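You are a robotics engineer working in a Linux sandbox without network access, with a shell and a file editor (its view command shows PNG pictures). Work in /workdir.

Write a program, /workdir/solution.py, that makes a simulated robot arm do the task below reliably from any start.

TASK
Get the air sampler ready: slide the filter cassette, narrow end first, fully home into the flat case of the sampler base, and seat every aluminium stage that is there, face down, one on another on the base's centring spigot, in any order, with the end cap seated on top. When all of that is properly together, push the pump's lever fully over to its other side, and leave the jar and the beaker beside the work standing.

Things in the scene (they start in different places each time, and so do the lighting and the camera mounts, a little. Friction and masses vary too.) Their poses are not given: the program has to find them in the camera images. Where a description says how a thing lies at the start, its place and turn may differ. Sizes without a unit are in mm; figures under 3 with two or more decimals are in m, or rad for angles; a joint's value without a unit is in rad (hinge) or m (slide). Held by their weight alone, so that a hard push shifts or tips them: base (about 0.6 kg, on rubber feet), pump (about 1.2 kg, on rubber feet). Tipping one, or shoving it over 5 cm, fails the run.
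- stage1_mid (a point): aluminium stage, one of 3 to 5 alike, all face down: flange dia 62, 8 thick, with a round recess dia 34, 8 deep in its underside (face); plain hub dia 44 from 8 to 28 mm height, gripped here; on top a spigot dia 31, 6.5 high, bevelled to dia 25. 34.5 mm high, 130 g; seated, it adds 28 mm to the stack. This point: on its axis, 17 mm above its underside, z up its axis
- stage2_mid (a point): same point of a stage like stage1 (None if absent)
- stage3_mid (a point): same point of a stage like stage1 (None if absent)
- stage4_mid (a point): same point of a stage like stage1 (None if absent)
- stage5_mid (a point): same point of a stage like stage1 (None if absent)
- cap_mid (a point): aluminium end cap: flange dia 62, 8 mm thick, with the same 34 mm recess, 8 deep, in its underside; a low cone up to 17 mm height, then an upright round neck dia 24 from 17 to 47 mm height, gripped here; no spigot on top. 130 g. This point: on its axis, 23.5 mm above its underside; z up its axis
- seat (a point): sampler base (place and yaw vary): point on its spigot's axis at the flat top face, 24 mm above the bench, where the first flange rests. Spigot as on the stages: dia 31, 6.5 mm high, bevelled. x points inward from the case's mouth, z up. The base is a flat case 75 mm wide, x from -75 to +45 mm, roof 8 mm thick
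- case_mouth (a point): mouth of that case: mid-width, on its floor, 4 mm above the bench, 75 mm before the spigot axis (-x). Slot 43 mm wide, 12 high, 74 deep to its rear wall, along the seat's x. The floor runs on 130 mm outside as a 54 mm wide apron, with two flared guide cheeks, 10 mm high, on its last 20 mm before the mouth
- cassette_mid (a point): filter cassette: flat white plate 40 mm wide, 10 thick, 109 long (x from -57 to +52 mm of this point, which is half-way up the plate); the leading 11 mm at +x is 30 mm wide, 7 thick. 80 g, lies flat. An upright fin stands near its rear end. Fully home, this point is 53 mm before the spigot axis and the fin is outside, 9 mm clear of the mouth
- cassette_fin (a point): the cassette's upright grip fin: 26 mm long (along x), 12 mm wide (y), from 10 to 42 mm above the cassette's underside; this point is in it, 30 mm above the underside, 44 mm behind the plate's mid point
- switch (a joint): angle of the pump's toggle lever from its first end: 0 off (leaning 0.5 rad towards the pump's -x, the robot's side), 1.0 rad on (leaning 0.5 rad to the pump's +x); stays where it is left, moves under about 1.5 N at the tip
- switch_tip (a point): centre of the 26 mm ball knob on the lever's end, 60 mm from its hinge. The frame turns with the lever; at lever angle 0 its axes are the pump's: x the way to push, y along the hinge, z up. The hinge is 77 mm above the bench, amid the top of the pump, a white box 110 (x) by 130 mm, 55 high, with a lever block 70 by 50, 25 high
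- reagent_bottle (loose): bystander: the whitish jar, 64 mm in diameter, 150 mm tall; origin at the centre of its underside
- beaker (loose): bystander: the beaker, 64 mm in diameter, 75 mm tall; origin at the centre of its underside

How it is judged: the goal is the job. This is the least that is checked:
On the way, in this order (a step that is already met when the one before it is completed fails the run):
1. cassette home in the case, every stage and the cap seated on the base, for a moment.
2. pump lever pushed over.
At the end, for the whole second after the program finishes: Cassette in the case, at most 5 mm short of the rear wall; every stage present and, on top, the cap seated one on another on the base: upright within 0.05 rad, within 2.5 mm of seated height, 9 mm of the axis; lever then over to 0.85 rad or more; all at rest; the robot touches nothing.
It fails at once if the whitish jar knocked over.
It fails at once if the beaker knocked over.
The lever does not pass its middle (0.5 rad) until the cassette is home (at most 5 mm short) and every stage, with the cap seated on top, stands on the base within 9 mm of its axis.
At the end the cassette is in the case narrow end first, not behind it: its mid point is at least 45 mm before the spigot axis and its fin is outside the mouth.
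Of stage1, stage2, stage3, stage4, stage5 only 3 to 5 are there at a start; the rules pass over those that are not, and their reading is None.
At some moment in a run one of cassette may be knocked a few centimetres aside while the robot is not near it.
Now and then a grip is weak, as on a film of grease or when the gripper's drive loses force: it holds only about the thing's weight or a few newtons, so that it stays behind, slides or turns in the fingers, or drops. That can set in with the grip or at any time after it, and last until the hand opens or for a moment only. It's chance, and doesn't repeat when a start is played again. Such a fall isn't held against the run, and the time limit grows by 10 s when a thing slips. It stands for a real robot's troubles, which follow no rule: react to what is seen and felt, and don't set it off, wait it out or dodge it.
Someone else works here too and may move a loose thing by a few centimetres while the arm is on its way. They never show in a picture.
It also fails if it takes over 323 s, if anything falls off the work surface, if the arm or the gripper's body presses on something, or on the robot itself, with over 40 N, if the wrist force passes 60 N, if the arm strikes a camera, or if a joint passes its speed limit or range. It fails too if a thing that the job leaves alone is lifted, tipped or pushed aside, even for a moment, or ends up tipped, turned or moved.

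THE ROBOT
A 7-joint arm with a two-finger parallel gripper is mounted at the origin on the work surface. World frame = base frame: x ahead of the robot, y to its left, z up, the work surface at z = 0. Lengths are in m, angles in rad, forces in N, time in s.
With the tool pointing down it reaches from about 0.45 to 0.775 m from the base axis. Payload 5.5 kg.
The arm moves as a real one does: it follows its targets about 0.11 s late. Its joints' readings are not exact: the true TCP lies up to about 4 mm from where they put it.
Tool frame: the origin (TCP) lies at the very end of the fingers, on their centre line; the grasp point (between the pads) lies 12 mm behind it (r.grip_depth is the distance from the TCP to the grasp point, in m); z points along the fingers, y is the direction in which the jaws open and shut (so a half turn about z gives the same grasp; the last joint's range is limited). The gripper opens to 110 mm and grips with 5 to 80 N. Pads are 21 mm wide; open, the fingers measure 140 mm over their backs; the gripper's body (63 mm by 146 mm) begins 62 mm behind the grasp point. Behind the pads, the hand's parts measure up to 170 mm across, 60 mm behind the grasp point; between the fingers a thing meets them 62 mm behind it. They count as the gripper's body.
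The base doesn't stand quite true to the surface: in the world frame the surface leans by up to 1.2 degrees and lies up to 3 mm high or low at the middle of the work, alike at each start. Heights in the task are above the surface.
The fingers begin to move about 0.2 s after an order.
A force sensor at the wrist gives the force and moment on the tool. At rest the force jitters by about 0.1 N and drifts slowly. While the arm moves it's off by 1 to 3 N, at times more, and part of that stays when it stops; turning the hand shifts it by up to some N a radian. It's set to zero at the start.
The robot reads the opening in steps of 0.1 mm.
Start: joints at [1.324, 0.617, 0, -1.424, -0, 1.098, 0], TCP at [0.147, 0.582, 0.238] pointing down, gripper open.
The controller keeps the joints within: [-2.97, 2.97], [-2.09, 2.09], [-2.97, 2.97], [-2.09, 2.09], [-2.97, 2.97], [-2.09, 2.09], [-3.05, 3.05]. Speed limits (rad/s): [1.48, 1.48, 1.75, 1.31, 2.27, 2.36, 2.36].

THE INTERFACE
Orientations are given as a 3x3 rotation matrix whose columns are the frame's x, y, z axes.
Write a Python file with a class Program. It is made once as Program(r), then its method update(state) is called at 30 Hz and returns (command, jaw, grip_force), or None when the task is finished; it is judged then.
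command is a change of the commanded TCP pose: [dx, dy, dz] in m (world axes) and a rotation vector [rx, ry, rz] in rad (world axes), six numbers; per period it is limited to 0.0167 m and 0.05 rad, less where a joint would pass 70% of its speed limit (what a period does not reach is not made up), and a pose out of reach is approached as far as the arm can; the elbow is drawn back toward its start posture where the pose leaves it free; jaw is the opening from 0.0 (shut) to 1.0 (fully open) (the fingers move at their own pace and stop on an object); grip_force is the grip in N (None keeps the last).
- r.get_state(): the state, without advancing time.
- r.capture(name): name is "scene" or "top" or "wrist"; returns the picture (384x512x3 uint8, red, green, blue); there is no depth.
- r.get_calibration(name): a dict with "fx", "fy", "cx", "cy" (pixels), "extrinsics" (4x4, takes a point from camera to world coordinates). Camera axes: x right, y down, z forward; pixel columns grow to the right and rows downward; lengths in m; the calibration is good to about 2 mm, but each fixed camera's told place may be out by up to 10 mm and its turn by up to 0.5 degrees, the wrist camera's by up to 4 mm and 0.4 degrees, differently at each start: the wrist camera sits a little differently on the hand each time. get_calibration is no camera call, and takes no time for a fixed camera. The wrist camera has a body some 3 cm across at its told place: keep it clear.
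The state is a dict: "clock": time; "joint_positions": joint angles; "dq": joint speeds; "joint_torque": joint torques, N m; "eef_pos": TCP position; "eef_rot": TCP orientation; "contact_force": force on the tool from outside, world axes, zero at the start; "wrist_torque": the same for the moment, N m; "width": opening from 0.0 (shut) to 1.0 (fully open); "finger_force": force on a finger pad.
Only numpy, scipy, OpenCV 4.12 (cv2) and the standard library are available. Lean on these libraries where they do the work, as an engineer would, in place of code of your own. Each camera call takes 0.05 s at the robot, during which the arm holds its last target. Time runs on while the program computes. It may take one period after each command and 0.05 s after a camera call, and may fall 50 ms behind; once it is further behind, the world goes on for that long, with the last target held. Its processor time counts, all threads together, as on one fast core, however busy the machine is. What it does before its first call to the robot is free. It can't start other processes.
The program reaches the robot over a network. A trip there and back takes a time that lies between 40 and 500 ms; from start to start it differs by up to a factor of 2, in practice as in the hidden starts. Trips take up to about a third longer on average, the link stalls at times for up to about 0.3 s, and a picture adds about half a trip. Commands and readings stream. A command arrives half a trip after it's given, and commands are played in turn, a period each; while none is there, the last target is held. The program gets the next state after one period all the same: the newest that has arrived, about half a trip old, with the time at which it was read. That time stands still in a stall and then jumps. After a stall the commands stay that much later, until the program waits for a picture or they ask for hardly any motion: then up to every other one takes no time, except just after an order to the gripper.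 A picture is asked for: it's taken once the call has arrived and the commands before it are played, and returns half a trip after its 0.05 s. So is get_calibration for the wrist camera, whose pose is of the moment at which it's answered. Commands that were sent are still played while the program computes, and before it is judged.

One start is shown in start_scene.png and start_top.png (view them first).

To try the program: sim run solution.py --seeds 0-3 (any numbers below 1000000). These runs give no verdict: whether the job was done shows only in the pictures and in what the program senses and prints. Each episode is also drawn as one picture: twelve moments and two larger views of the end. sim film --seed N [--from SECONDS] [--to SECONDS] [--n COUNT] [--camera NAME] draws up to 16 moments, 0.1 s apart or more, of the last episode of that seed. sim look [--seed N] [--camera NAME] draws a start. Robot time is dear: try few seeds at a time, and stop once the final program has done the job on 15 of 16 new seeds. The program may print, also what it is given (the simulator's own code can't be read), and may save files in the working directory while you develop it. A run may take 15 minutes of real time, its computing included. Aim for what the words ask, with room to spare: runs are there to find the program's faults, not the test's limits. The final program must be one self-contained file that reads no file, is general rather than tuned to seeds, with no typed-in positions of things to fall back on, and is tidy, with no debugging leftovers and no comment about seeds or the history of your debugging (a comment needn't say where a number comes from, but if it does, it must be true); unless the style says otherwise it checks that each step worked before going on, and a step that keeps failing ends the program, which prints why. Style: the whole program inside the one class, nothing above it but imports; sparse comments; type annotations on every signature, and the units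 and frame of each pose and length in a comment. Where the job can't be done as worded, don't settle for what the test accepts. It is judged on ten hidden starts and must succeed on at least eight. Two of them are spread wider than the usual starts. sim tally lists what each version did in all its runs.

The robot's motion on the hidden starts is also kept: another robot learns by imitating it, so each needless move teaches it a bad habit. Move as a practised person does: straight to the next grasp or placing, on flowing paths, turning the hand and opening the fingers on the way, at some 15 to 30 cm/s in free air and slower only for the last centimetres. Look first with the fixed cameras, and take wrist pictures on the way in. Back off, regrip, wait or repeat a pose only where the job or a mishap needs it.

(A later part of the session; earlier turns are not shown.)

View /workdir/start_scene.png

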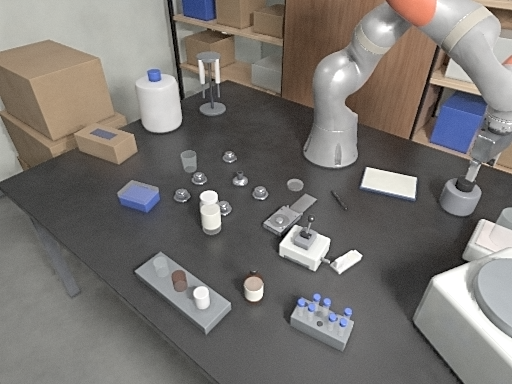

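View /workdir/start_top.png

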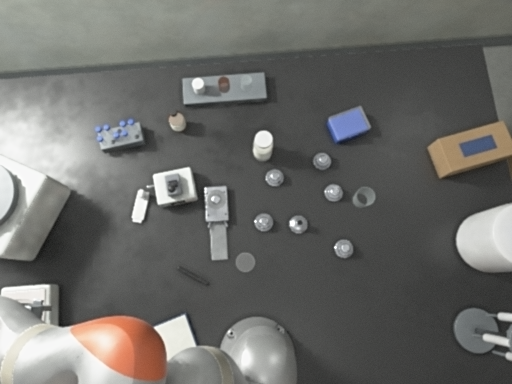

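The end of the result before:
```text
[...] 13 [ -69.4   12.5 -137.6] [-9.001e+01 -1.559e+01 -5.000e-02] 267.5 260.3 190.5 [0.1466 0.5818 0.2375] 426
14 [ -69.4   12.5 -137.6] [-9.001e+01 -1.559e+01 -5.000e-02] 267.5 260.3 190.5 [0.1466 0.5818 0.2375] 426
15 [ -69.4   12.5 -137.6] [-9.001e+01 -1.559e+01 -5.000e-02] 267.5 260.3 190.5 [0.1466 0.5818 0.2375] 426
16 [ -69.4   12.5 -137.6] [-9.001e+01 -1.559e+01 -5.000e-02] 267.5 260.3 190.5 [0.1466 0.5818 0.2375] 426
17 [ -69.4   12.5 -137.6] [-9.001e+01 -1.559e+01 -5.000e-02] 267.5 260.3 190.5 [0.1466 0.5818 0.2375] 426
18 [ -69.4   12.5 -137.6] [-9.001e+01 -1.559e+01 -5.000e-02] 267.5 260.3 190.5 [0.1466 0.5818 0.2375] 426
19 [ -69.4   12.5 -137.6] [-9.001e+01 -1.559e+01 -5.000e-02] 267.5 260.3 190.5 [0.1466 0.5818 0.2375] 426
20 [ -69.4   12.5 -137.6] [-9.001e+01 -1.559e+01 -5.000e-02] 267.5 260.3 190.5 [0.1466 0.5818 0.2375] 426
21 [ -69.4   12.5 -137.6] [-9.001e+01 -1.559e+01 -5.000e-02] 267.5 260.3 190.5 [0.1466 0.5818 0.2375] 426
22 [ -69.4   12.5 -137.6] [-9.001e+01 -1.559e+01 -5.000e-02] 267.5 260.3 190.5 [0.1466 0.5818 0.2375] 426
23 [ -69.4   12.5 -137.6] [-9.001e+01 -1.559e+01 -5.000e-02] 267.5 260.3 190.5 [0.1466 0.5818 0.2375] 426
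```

```bash
cd /workdir; cat > dev/ex1.py <<'E'
import numpy as np, pickle
from scipy.spatial.transform import Rotation as Ro
def Rd(y): c,s=np.cos(y),np.sin(y); return np.array([[c,s,0],[s,-c,0],[0,0,-1.]])
class Program:
    def __init__(s,r):
        s.r=r; s.st=r.get_state(); s.p=s.st['eef_pos'].copy(); s.R=s.st['eef_rot'].copy(); s.yaw=np.arctan2(s.R[1,0],s.R[0,0])
        s.jaw=1.;s.f=30; s.log=[]; s.pics={}; s.g=s.run(); s.tag=''
    def update(s,st):
        s.st=st
        try: p,y=next(s.g)
        except StopIteration:
            pickle.dump((s.log,s.pics),open('/workdir/dev/data/ex1.pkl','wb')); return None
        R=Rd(y); c=np.r_[p-s.p,Ro.from_matrix(R@s.R.T).as_rotvec()]; s.p=np.array(p);s.R=R;s.yaw=y
        s.log.append((s.tag,s.p.copy(),y,s.jaw,st)); return c,s.jaw,s.f
    def mv(s,p,y=None,v=.18):
        p=np.array(p,float);p0=s.p.copy();y0=s.yaw;y=y0 if y is None else y
        n=int(max(np.linalg.norm(p-p0)/v,abs(y-y0)/0.9,.3)*30*1.5)
        for i in range(1,n+1):
            u=i/n;u=u*u*(3-2*u); yield p0+u*(p-p0),y0+u*(y-y0)
    def wait(s,t):
        for i in range(int(t*30)): yield s.p,s.yaw
    def pic(s,n,w=0.3):
        yield from s.wait(w)
        a=s.st; im=s.r.capture('wrist'); b=s.r.get_state(); cal=s.r.get_calibration('wrist'); s.pics[n]=(im,cal,b,a,s.r.get_state(),s.p.copy())
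    def touch(s,x,y,yaw):
        yield from s.mv([x,y,.08],yaw); yield from s.mv([x,y,.016]); yield from s.wait(.4)
        s.tag=f'touch{x},{y}'; f0=s.st['contact_force'][2]
        while s.st['contact_force'][2]-f0<4 and s.p[2]>-.02: yield s.p-[0,0,.008/30],s.yaw
        yield from s.wait(.6); print('touch',s.p.round(4),s.st['eef_pos'].round(4),s.st['contact_force'].round(1),f0); s.tag=''
        yield from s.mv([x,y,.08])
    def run(s):
        yield from s.pic('start',0)
        yield from s.mv([.355,.275,.2],-0.94)
        yield from s.mv([.355,.275,.13]); s.jaw=.45; yield from s.pic('cas130',.8)
        yield from s.mv([.355,.275,.08]); yield from s.pic('cas80',0)
        yield from s.mv([.355,.275,.2]); s.jaw=0
        yield from s.mv([.42,.40,.2],-2.55); yield from s.pic('pump200')
        yield from s.mv([.42,.40,.15],-2.55); yield from s.pic('pump150')
        yield from s.mv([.44,.16,.12],-3.33); yield from s.pic('base120')
        yield from s.mv([.44,.16,.07],-3.33); yield from s.pic('base70')
        yield from s.touch(.45,.0,-2.5); yield from s.touch(.72,.02,-2.5); yield from s.touch(.6,.3,-2.5)
        s.jaw=.7
        yield from s.mv([.615,.08,.10],-1.57); yield from s.pic('seat100')
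        yield from s.mv([.534,-.12,.10]); yield from s.pic('s100')
        yield from s.mv([.376,-.26,.10]); yield from s.pic('cap100')
        s.jaw=0
        yield from s.touch(.3,-.42,-1.57)
        s.jaw=.7
        yield from s.mv([.534,-.137,.08]); yield from s.pic('s80')
        yield from s.mv([.534,-.137,.016]); yield from s.pic('s16'); s.jaw=0; s.tag='grip'; yield from s.wait(1.2); s.tag=''
        yield from s.mv([.534,-.137,.09]); yield from s.mv([.615,.075,.09]); yield from s.pic('held')
        yield from s.mv([.615,.123,.09]); yield from s.pic('held2')
        yield from s.mv([.534,-.137,.09]);yield from s.mv([.534,-.137,.017]); s.jaw=.7; s.tag='open'; yield from s.wait(1.)
E
sim run dev/ex1.py --seeds 0-0
cat > dev/show.py <<'E'
import pickle,cv2,numpy as np,sys
log,pics=pickle.load(open('dev/data/ex1.pkl','rb'))
ims=[]
for n,v in pics.items():
    im=v[0][:,:,::-1].copy(); cv2.putText(im,n,(5,370),0,0.7,(0,255,255),2); ims.append(im)
while len(ims)%4: ims.append(ims[0]*0)
cv2.imwrite('dev/m.png',np.vstack([np.hstack(ims[i:i+4]) for i in range(0,len(ims),4)]))
E
python3 dev/show.py
```

View /workdir/dev/m.png

```text
seed 0: stopped at 19.26 s: the force at the wrist passed 60 N (19.26 s)
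  peaks (forces smoothed over 0.04 s; joint_speed as a share of its limit): {'wrist_N': 60.19, 'joint_speed': 0.44}
seed 0 drawn, picture: /workdir/pics/film_25_0.png
1 run
Traceback (most recent call last):
  File "/workdir/dev/show.py", line 2, in <module>
    log,pics=pickle.load(open('dev/data/ex1.pkl','rb'))
                         ~~~~^^^^^^^^^^^^^^^^^^^^^^^^^
FileNotFoundError: [Errno 2] No such file or directory: 'dev/data/ex1.pkl'
```

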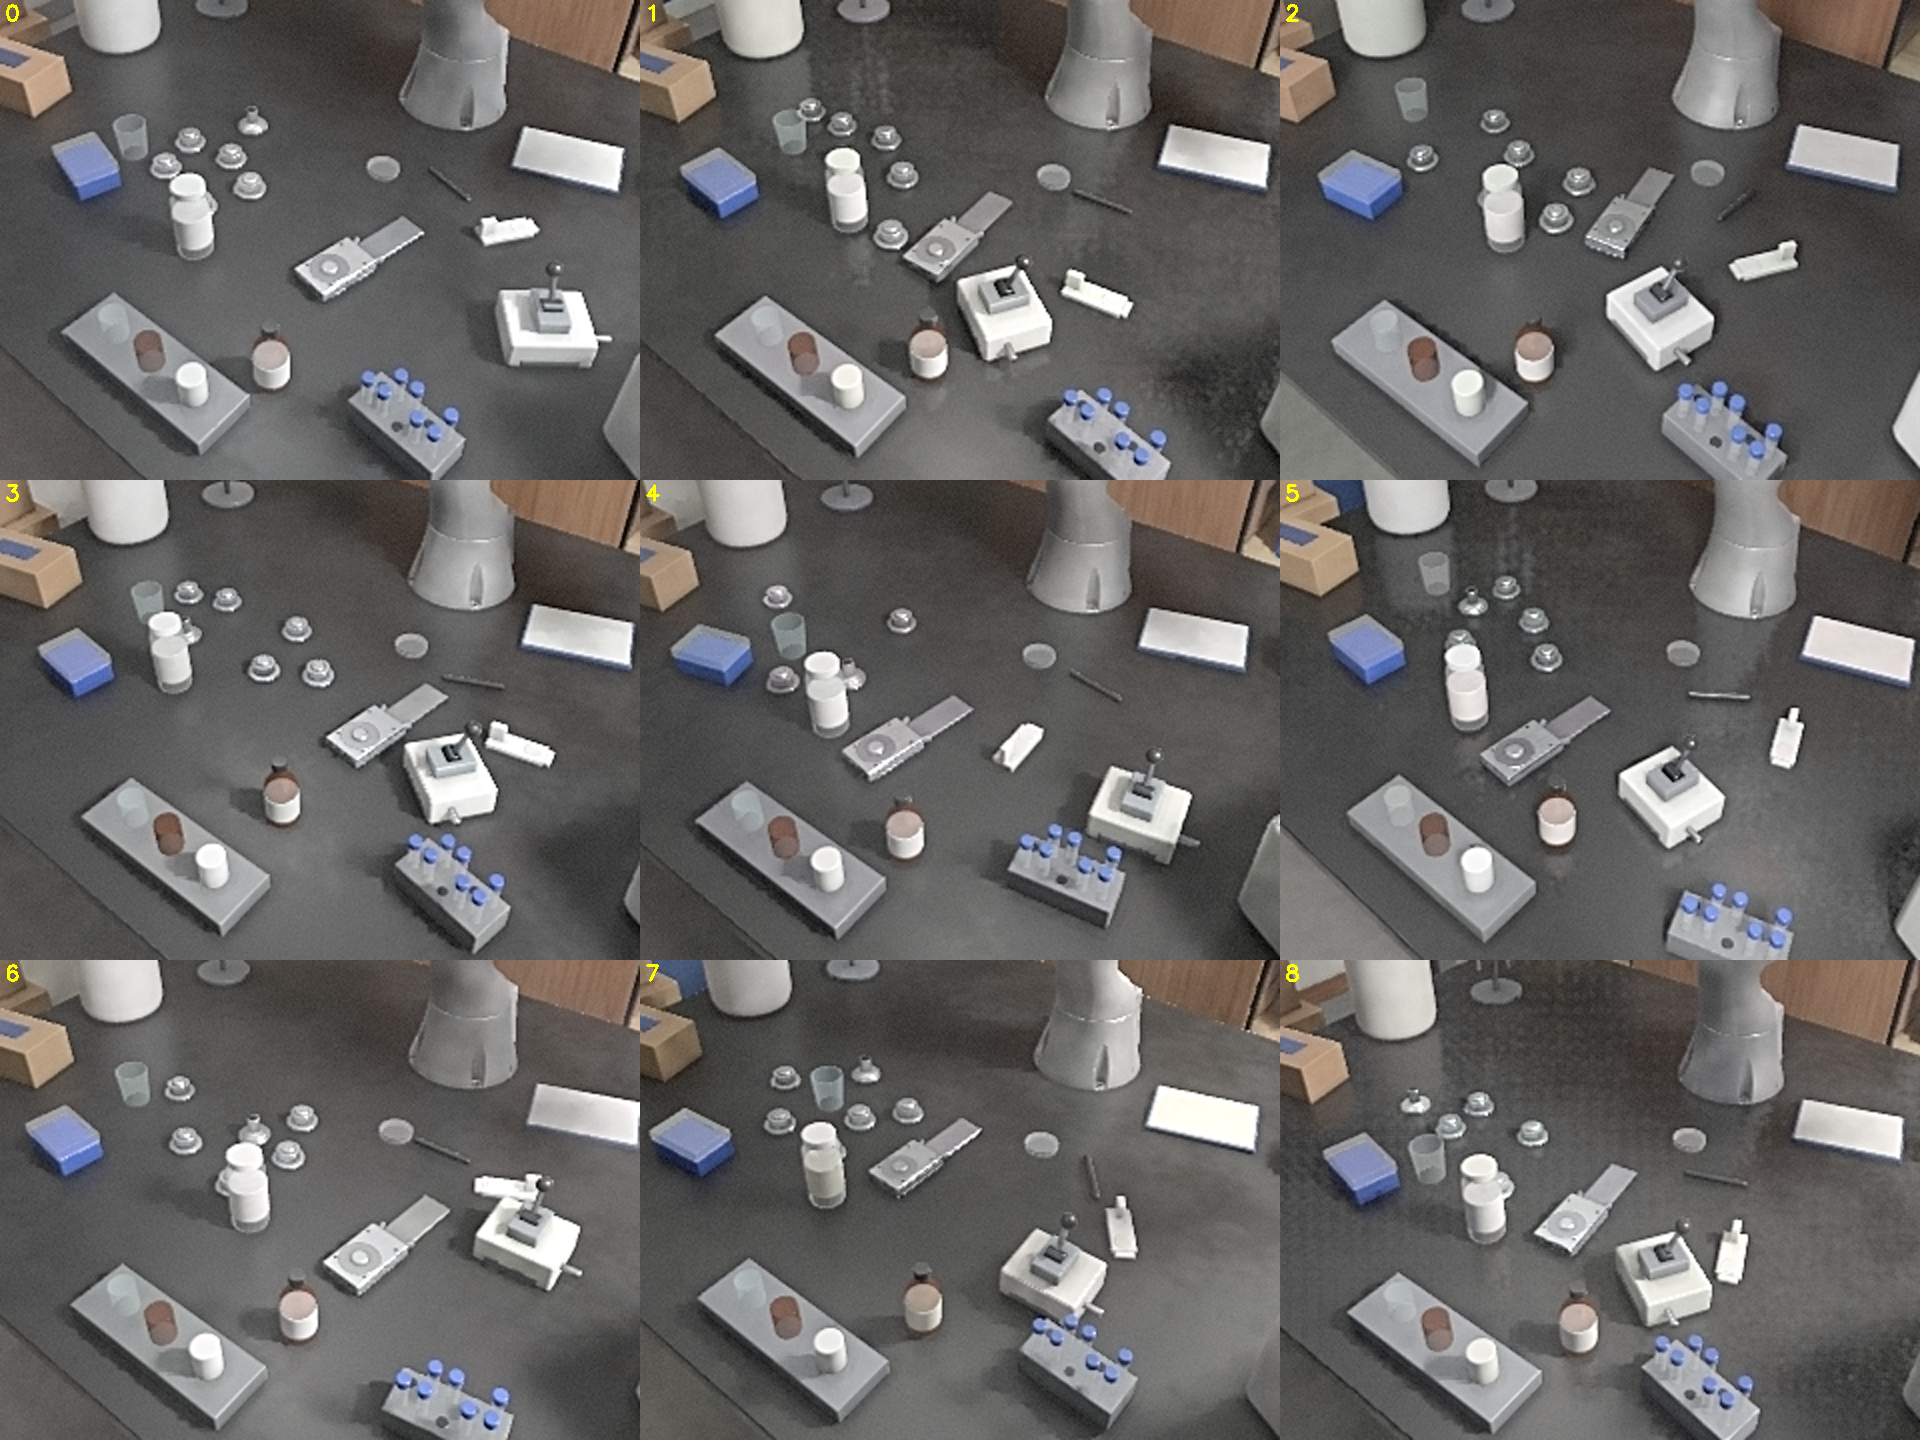

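```bash
cd /workdir; python3 - <<'E'
s=open('dev/ex1.py').read()
s=s.replace("yield from s.mv([x,y,.016])","yield from s.mv([x,y,.011])")
s=s.replace("<4 and s.p[2]>-.02: yield s.p-[0,0,.008/30],s.yaw","<2 and s.p[2]>-.02: yield s.p-[0,0,.0025/30],s.yaw")
s=s.replace("yield from s.wait(.6); print","yield from s.wait(.5); print")
s=s.replace("        yield from s.mv([x,y,.08])\n","        yield from s.mv([x,y,.08]); s.dump()\n")
s=s.replace("    def run(s):","    def dump(s): pickle.dump((s.log,s.pics),open('/workdir/dev/data/ex1.pkl','wb'))\n    def run(s):")
s=s.replace("        yield from s.touch(.45,.0,-2.5)","        s.dump();yield from s.touch(.45,.0,-2.5)")
open('dev/ex1.py','w').write(s)
E
sim run dev/ex1.py --seeds 0-0; python3 dev/show.py
```

View /workdir/dev/m.png

```text
seed 0: ran (59.68 s)
  peaks (forces smoothed over 0.04 s; joint_speed as a share of its limit): {'wrist_N': 33.14, 'joint_speed': 0.5}; upsets: ['cassette knocked at 46.7 s']
  printed:
    touch [0.45   0.     0.0039] [ 0.45   -0.      0.0043] [-5.5 -0.3 32.7] -0.11805245323956404
    touch [0.72   0.02   0.0073] [0.72   0.02   0.0073] [ 0.4 -0.3  0.1] -1.5369040038358657
    touch [0.6    0.3    0.0104] [0.6    0.3    0.0104] [ 0.7 -0.3  0.4] -1.577841291102993
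    touch [ 0.3    -0.42    0.0082] [ 0.3    -0.42    0.0086] [-3.8  5.6 25.7] 0.19012903145164284
seed 0 drawn, picture: /workdir/pics/film_26_0.png
1 run
```

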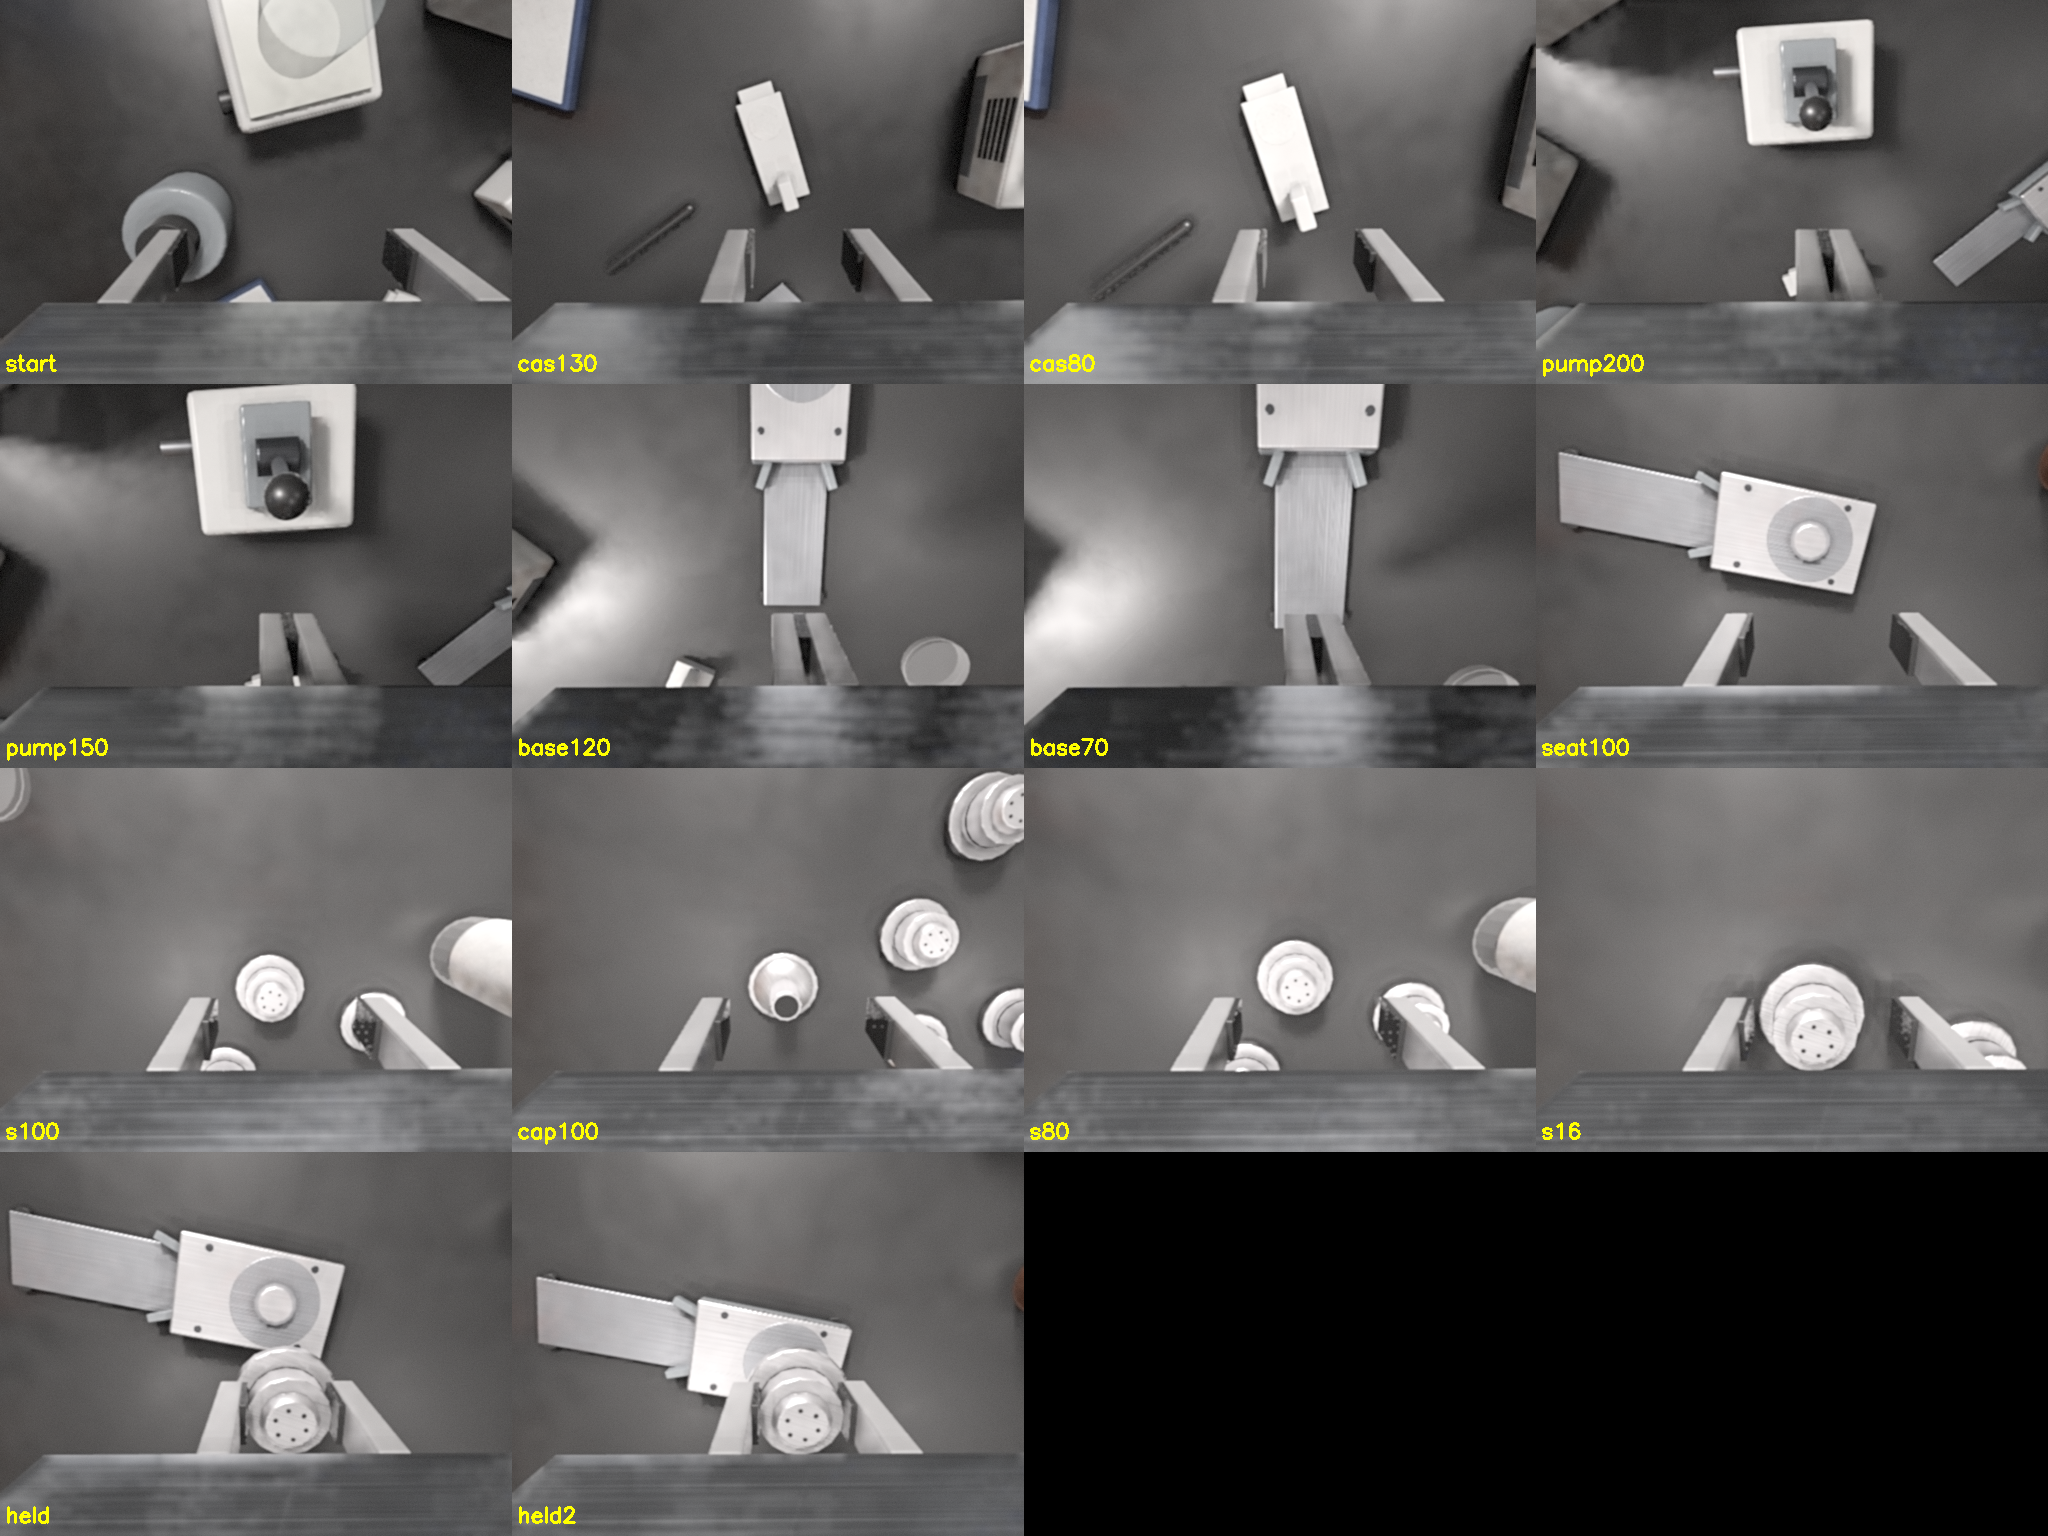

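```bash
cd /workdir; cat > dev/an.py <<'E'
import pickle,numpy as np,cv2
from scipy.spatial.transform import Rotation as Ro
np.set_printoptions(suppress=True,linewidth=200)
log,pics=pickle.load(open('dev/data/ex1.pkl','rb'))
for tg in sorted({l[0] for l in log}):
    if not tg: continue
    L=[l for l in log if l[0]==tg]; print(tg)
    for l in (L[-32::2] if tg[0]=='t' else L[::2]): s=l[4]; print('  ',round(s['clock'],3),round(l[1][2]*1e3,2),round(s['eef_pos'][2]*1e3,2),s['contact_force'].round(1),round(s['width']*110,1),round(s['finger_force'],1))
for n,(im,cal,b,a,c,p) in pics.items():
    T=cal['extrinsics']
    print(n,round(a['clock'],2),round(b['clock'],2),round(c['clock'],2),((a['eef_pos']-p)*1e3).round(2),((b['eef_pos']-p)*1e3).round(2),((c['eef_pos']-p)*1e3).round(2),(c['eef_rot'].T@(T[:3,3]-c['eef_pos'])*1e3).round(2),c['joint_positions'].round(2),c['contact_force'].round(1))
for l in log[:140:5]: s=l[4]; print(round(s['clock'],3),(l[1]*1e3).round(1),(s['eef_pos']*1e3).round(1),s['contact_force'].round(1))
ims=[cv2.resize(pics[n][0][y:y+170,x:x+200,::-1],None,fx=3,fy=3,interpolation=cv2.INTER_CUBIC) for n,x,y in [('s80',170,140),('held',180,140),('cap100',170,140),('seat100',170,60),('cas80',170,70),('pump150',170,0),('pump200',190,150),('start',70,150),('start',310,150)]]
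cv2.imwrite('dev/m.png',np.vstack([np.hstack(ims[i:i+3]) for i in range(0,9,3)]))
E
python3 dev/an.py
```

View /workdir/dev/m.png

View /workdir/pics/film_26_0.png

```text
grip
   48.692 16.0 16.2 [-0.1  0.2 -0. ] 77.0 0.0
   49.108 16.0 16.0 [-0.2  0.3  0.3] 77.0 0.0
   49.158 16.0 16.0 [-0.2  0.5  0.3] 77.0 0.0
   49.242 16.0 16.0 [-0.1  0.4  0.4] 77.0 0.0
   49.3 16.0 16.0 [-0.1  0.4  0.3] 77.0 0.0
   49.375 16.0 16.0 [-0.2  0.5  0.3] 75.4 0.0
   49.425 16.0 16.0 [-0.2  0.4  0.2] 62.9 0.0
   49.508 16.0 16.0 [-0.2  0.3 -0.2] 43.3 30.0
   49.567 16.0 16.0 [-0.2  0.4  0.1] 43.3 30.0
   49.633 16.0 15.99 [-0.1  0.4 -0. ] 43.3 30.0
   49.692 16.0 16.0 [-0.1  0.4  0.1] 43.3 30.0
   49.775 16.0 15.99 [-0.   0.4 -0. ] 43.3 30.0
   49.833 16.0 15.99 [-0.1  0.4  0.1] 43.3 30.0
   49.908 16.0 16.0 [-0.1  0.5 -0. ] 43.3 30.0
   49.967 16.0 16.0 [-0.1  0.4 -0. ] 43.3 30.0
   50.033 16.0 16.0 [-0.2  0.4  0. ] 43.3 30.0
   50.108 16.0 16.0 [-0.1  0.3 -0. ] 43.3 30.0
   50.175 16.0 15.99 [-0.1  0.4 -0.1] 43.3 30.0
open
   57.275 17.0 41.16 [ 0.5 -1.1 -1.7] 43.3 30.0
   57.342 17.0 30.84 [ 0.2 -0.9 -2.3] 43.3 30.0
   57.408 17.0 23.01 [-0.4  0.3 -2.8] 43.3 30.0
   57.475 17.0 18.71 [ 0.1  0.4 -3.1] 43.3 30.0
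   57.542 17.0 17.32 [-0.2 -0.1 -1.4] 43.3 30.0
   57.583 17.0 17.08 [-0.2  0.2 -1.3] 43.3 30.0
   57.667 17.0 16.99 [-0.5  0.   0.1] 54.7 0.0
   57.742 17.0 16.99 [-0.5  0.1  0.2] 72.1 0.0
   57.8 17.0 17.0 [-0.4  0.1  0.3] 75.5 0.0
   57.875 17.0 17.0 [-0.3  0.1  0.1] 76.7 0.0
   57.933 17.0 17.0 [-0.3  0.1  0.1] 76.9 0.0
   58.008 17.0 17.0 [-0.4  0.1  0.1] 77.0 0.0
   58.05 17.0 17.0 [-0.3  0.1  0.2] 77.0 0.0
   58.133 17.0 17.0 [-0.3  0.1  0.1] 77.0 0.0
   58.208 17.0 17.0 [-0.4  0.   0.1] 77.0 0.0
touch0.3,-0.42
   42.567 9.5 10.16 [-0.5 -0.   0.2] 0.4 0.0
   42.633 9.33 9.99 [-0.2 -0.   0.3] 0.4 0.0
   42.7 9.17 9.82 [-0.1  0.1  0.2] 0.4 0.0
   42.733 9.0 9.74 [-0.2  0.1  0.2] 0.4 0.0
   42.825 8.83 9.51 [0.  0.3 0.1] 0.4 0.0
   42.9 8.67 9.32 [-0.2  0.3  0.1] 0.4 0.0
   42.967 8.5 9.16 [-0.2  0.3  0.2] 0.4 0.0
   43.033 8.33 8.99 [-0.3  0.3  0.4] 0.4 0.0
   43.1 8.17 8.82 [-0.2  0.1  0.4] 0.4 0.1
   43.158 8.17 8.72 [-1.   1.5  7.1] 0.4 3.4
   43.233 8.17 8.65 [-2.1  3.1 15.3] 0.5 7.5
   43.292 8.17 8.61 [-3.   4.3 21.6] 0.5 10.6
   43.367 8.17 8.59 [-3.6  5.4 25.2] 0.5 12.5
   43.433 8.17 8.59 [-3.6  5.6 25.5] 0.5 12.7
   43.492 8.17 8.59 [-3.7  5.6 25.7] 0.5 12.7
   43.567 8.17 8.59 [-3.7  5.5 25.7] 0.5 12.7
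touch0.45,0.0
   19.717 5.25 5.86 [ 0.6 -0.2  0.3] 0.4 0.0
   19.775 5.08 5.7 [ 0.7 -0.2  0.3] 0.4 0.0
   19.833 4.92 5.55 [ 0.6 -0.2 -0. ] 0.4 0.0
   19.917 4.75 5.34 [ 0.7 -0.3  0.2] 0.4 0.0
   19.975 4.58 5.2 [ 0.6 -0.3  0.3] 0.4 0.0
   20.033 4.42 5.05 [ 0.7 -0.2  0.2] 0.4 0.0
   20.117 4.25 4.84 [ 0.7 -0.1  0.3] 0.4 0.0
   20.183 4.08 4.68 [ 0.7 -0.1  0.2] 0.4 0.0
   20.233 3.92 4.55 [ 0.5 -0.2  0.4] 0.4 0.1
   20.317 3.92 4.42 [-1.2 -0.2 11.9] 0.4 5.8
   20.367 3.92 4.38 [-2.6 -0.3 18.9] 0.5 9.3
   20.442 3.92 4.33 [-4.5 -0.1 29.6] 0.5 14.7
   20.517 3.92 4.32 [-5.3 -0.2 32.5] 0.5 16.1
   20.575 3.92 4.32 [-5.3 -0.2 32.7] 0.5 16.2
   20.633 3.92 4.32 [-5.4 -0.2 32.7] 0.5 16.2
   20.717 3.92 4.32 [-5.4 -0.2 32.7] 0.5 16.2
touch0.6,0.3
   30.683 10.92 13.49 [ 0.1 -0.4 -1.6] 0.4 0.0
   30.75 10.75 11.49 [ 0.1  0.1 -0.5] 0.4 0.0
   30.817 10.58 11.07 [ 0.6 -0.3  0.2] 0.4 0.0
   30.867 10.42 11.0 [ 0.6 -0.2  0.4] 0.4 0.0
   30.942 10.42 10.91 [ 0.5 -0.3  0.6] 0.4 0.0
   31.008 10.42 10.73 [ 0.6 -0.2  0.3] 0.4 0.0
   31.075 10.42 10.56 [ 0.5 -0.3  0.3] 0.4 0.0
   31.15 10.42 10.44 [ 0.6 -0.3  0.3] 0.4 0.0
   31.217 10.42 10.41 [ 0.7 -0.3  0.4] 0.4 0.0
   31.258 10.42 10.42 [ 0.6 -0.2  0.3] 0.4 0.0
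   31.35 10.42 10.42 [ 0.6 -0.2  0.3] 0.4 0.0
touch0.72,0.02
   25.517 8.67 9.28 [ 0.6 -0.2  0. ] 0.4 0.0
   25.575 8.5 9.13 [ 0.6 -0.3  0.2] 0.4 0.0
   25.642 8.33 8.97 [ 0.5 -0.1  0.2] 0.4 0.0
   25.717 8.17 8.78 [ 0.3 -0.1  0.2] 0.4 0.0
   25.775 8.0 8.64 [ 0.5 -0.1  0.4] 0.4 0.0
   25.783 7.83 8.62 [ 0.6 -0.1  0.3] 0.4 0.0
   25.783 7.67 8.62 [ 0.6 -0.1  0.3] 0.4 0.0
   25.983 7.5 8.19 [ 0.5 -0.2  0.4] 0.4 0.0
   26.05 7.33 8.17 [ 0.5 -0.2  0.4] 0.4 0.0
   26.092 7.33 8.14 [ 0.5 -0.3  0.5] 0.4 0.0
   26.175 7.33 7.89 [ 0.6 -0.3  0.2] 0.4 0.0
   26.25 7.33 7.54 [ 0.5 -0.4  0.2] 0.4 0.0
   26.3 7.33 7.41 [ 0.5 -0.2 -0.1] 0.4 0.0
   26.358 7.33 7.35 [ 0.5 -0.4  0.1] 0.4 0.0
   26.45 7.33 7.34 [ 0.5 -0.3  0.1] 0.4 0.0
   26.517 7.33 7.33 [ 0.4 -0.3  0.1] 0.4 0.0
start 0.0 0.16 0.33 [0. 0. 0.] [-0. -0. -0.] [ 0. -0. -0.] [ -69.44   12.49 -137.57] [ 1.32  0.62 -0.   -1.42 -0.    1.1  -0.  ] [-0.   0.1 -0. ]
cas130 4.8 5.03 5.17 [-0.  0. -0.] [-0. -0. -0.] [-0.  0. -0.] [ -69.43   12.5  -137.57] [ 0.63  0.5   0.03 -1.97 -0.03  0.67 -1.52] [-1.  -0.3 -0.2]
cas80 5.6 5.81 5.94 [ 0.17  0.12 25.56] [-0.16 -0.12  1.57] [-0.05 -0.04  0.06] [ -69.44   12.5  -137.57] [ 0.64  0.61  0.03 -1.98 -0.03  0.55 -1.52] [-0.8 -0.1 -0.1]
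pump200 9.91 10.18 10.28 [-0.02 -0.03 -0.01] [ 0.   -0.01 -0.  ] [ 0.05 -0.05  0.01] [ -69.44   12.49 -137.56] [ 0.89  0.63 -0.18 -1.53  0.13  1.    0.08] [ 0.7 -0.6  0.2]
pump150 11.03 11.26 11.38 [-0.05 -0.07  0.1 ] [ 0.01 -0.01 -0.  ] [ 0.04 -0.04  0.  ] [ -69.44   12.49 -137.57] [ 0.85  0.7  -0.13 -1.55  0.11  0.9   0.09] [ 0.5 -0.5 -0.2]
base120 13.68 13.92 14.03 [0.   0.03 0.01] [ 0. -0.  0.] [ 0.02 -0.05  0.  ] [ -69.44   12.5  -137.57] [ 0.52  0.56 -0.22 -1.92  0.18  0.68  0.38] [ 0.8 -1.2 -0. ]
base70 14.78 15.01 15.12 [-0.08 -0.05  0.12] [-0.   -0.01 -0.  ] [ 0.01 -0.02  0.  ] [ -69.44   12.49 -137.57] [ 0.48  0.66 -0.16 -1.93  0.18  0.57  0.38] [ 0.8 -1.   0.1]
seat100 34.12 34.58 34.73 [-0.06  1.33 -0.13] [-0.01  0.02  0.  ] [-0.   -0.01 -0.  ] [ -69.44   12.49 -137.57] [ 0.04  0.85  0.14 -1.43 -0.14  0.88 -1.35] [-0.2  0.3  0.2]
s100 36.8 37.04 37.16 [0.03 0.07 0.  ] [ 0.   -0.01  0.  ] [ 0.    0.01 -0.  ] [ -69.44   12.5  -137.57] [-0.27  0.72  0.07 -1.68 -0.07  0.75 -1.74] [-0.3  0.3  0.1]
cap100 39.18 39.47 39.57 [ 0.5   0.43 -0.  ] [ 0. -0.  0.] [ 0. -0. -0.] [ -69.44   12.5  -137.57] [-0.64  0.58  0.04 -1.96 -0.04  0.61 -2.14] [-0.3  0.3  0. ]
s80 47.52 47.76 47.86 [-0.29 -0.32 -0.01] [-0.01 -0.04  0.  ] [-0.01 -0.03 -0.  ] [ -69.44   12.5  -137.57] [-0.25  0.76 -0.01 -1.67  0.01  0.72 -1.83] [-0.2  0.1 -0. ]
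s16 48.69 48.89 49.02 [-0.15  0.03  0.2 ] [-0.01 -0.02  0.  ] [-0.   -0.01 -0.  ] [ -69.44   12.49 -137.57] [-0.25  0.88 -0.   -1.66  0.01  0.61 -1.83] [-0.1  0.5  0.2]
held 53.01 53.23 53.33 [-0.22 -0.35 -0.06] [-0.05 -0.02 -0.06] [-0.04 -0.01 -0.05] [ -69.44   12.5  -137.56] [ 0.12  0.86 -0.   -1.43  0.    0.86 -1.45] [-0.4  0.2 -1.2]
held2 54.07 54.31 54.41 [-0.07 -0.12 -0.06] [-0.05 -0.02 -0.05] [-0.04 -0.02 -0.06] [ -69.44   12.5  -137.57] [ 0.2   0.87 -0.   -1.4   0.    0.87 -1.38] [-0.3  0.1 -1. ]
0.0 [146.7 581.7 237.5] [146.6 581.8 237.5] [0. 0. 0.]
0.492 [149.1 578.2 237.1] [146.6 581.8 237.5] [-0.1 -0.1 -0. ]
0.667 [154.6 570.  236.1] [147.6 580.3 237.3] [-0.4  0.7  0.3]
0.825 [163.  557.7 234.6] [151.5 574.6 236.6] [-0.9  0.4  0.2]
0.983 [173.7 542.  232.6] [157.6 565.6 235.5] [-0.9  0.2 -0.7]
1.167 [186.3 523.3 230.4] [167.7 550.8 233.7] [-0.1  0.3 -0.5]
1.325 [200.6 502.3 227.8] [178.3 535.2 231.8] [-1.3  0.6 -0.3]
1.483 [216.1 479.5 225. ] [190.9 516.7 229.5] [-0.1  0.8  0.4]
1.658 [232.4 455.5 222.1] [206.4 494.  226.8] [-0.1  0.3  0.5]
1.833 [249.1 430.9 219.1] [223.  469.5 223.8] [-0.6  0.6  0. ]
1.983 [265.9 406.2 216. ] [237.9 447.7 221.1] [-0.6 -0.2  0. ]
2.158 [282.3 382.1 213.1] [255.5 421.8 217.9] [-1.3  0.3 -0.5]
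2.325 [298.  359.  210.3] [272.1 397.2 214.9] [-0.5  1.1  0.4]
2.475 [312.5 337.6 207.6] [286.7 375.8 212.3] [-1.3  0.4 -0.1]
2.667 [325.5 318.4 205.3] [304.3 349.8 209.2] [-0.7  0.  -0.4]
2.833 [336.7 302.  203.3] [318.2 329.3 206.6] [-0.5  0.6 -0.1]
3.0 [345.5 289.  201.7] [330.4 311.3 204.4] [-1.4 -1.5  0.3]
3.167 [351.6 280.  200.6] [340.6 296.3 202.6] [-1.1 -0.4 -0.6]
3.333 [354.7 275.4 200.1] [348.3 284.9 201.2] [-0.5 -0.8 -0.5]
3.492 [355.  275.  194.2] [353.  277.9 200.4] [-0.8  0.1 -0.3]
3.667 [355.  275.  168.1] [355.  275.2 199.3] [-1.1 -0.4  1.3]
3.833 [355.  275.  139.8] [355.2 275.1 184. ] [-0.3 -0.3  1.7]
3.992 [355. 275. 130.] [355.1 275.1 156.8] [-1.2  0.7  0.3]
4.158 [355. 275. 130.] [354.9 274.9 134.3] [-0.9 -1.3 -2.5]
4.325 [355. 275. 130.] [354.9 275.  130.1] [-0.9 -0.1 -0.4]
4.5 [355. 275. 130.] [355. 275. 130.] [-0.9 -0.2 -0.2]
4.667 [355. 275. 130.] [355. 275. 130.] [-0.9 -0.3 -0.3]
5.192 [355.  275.  126.8] [355. 275. 130.] [-0.9 -0.2 -0.2]
```

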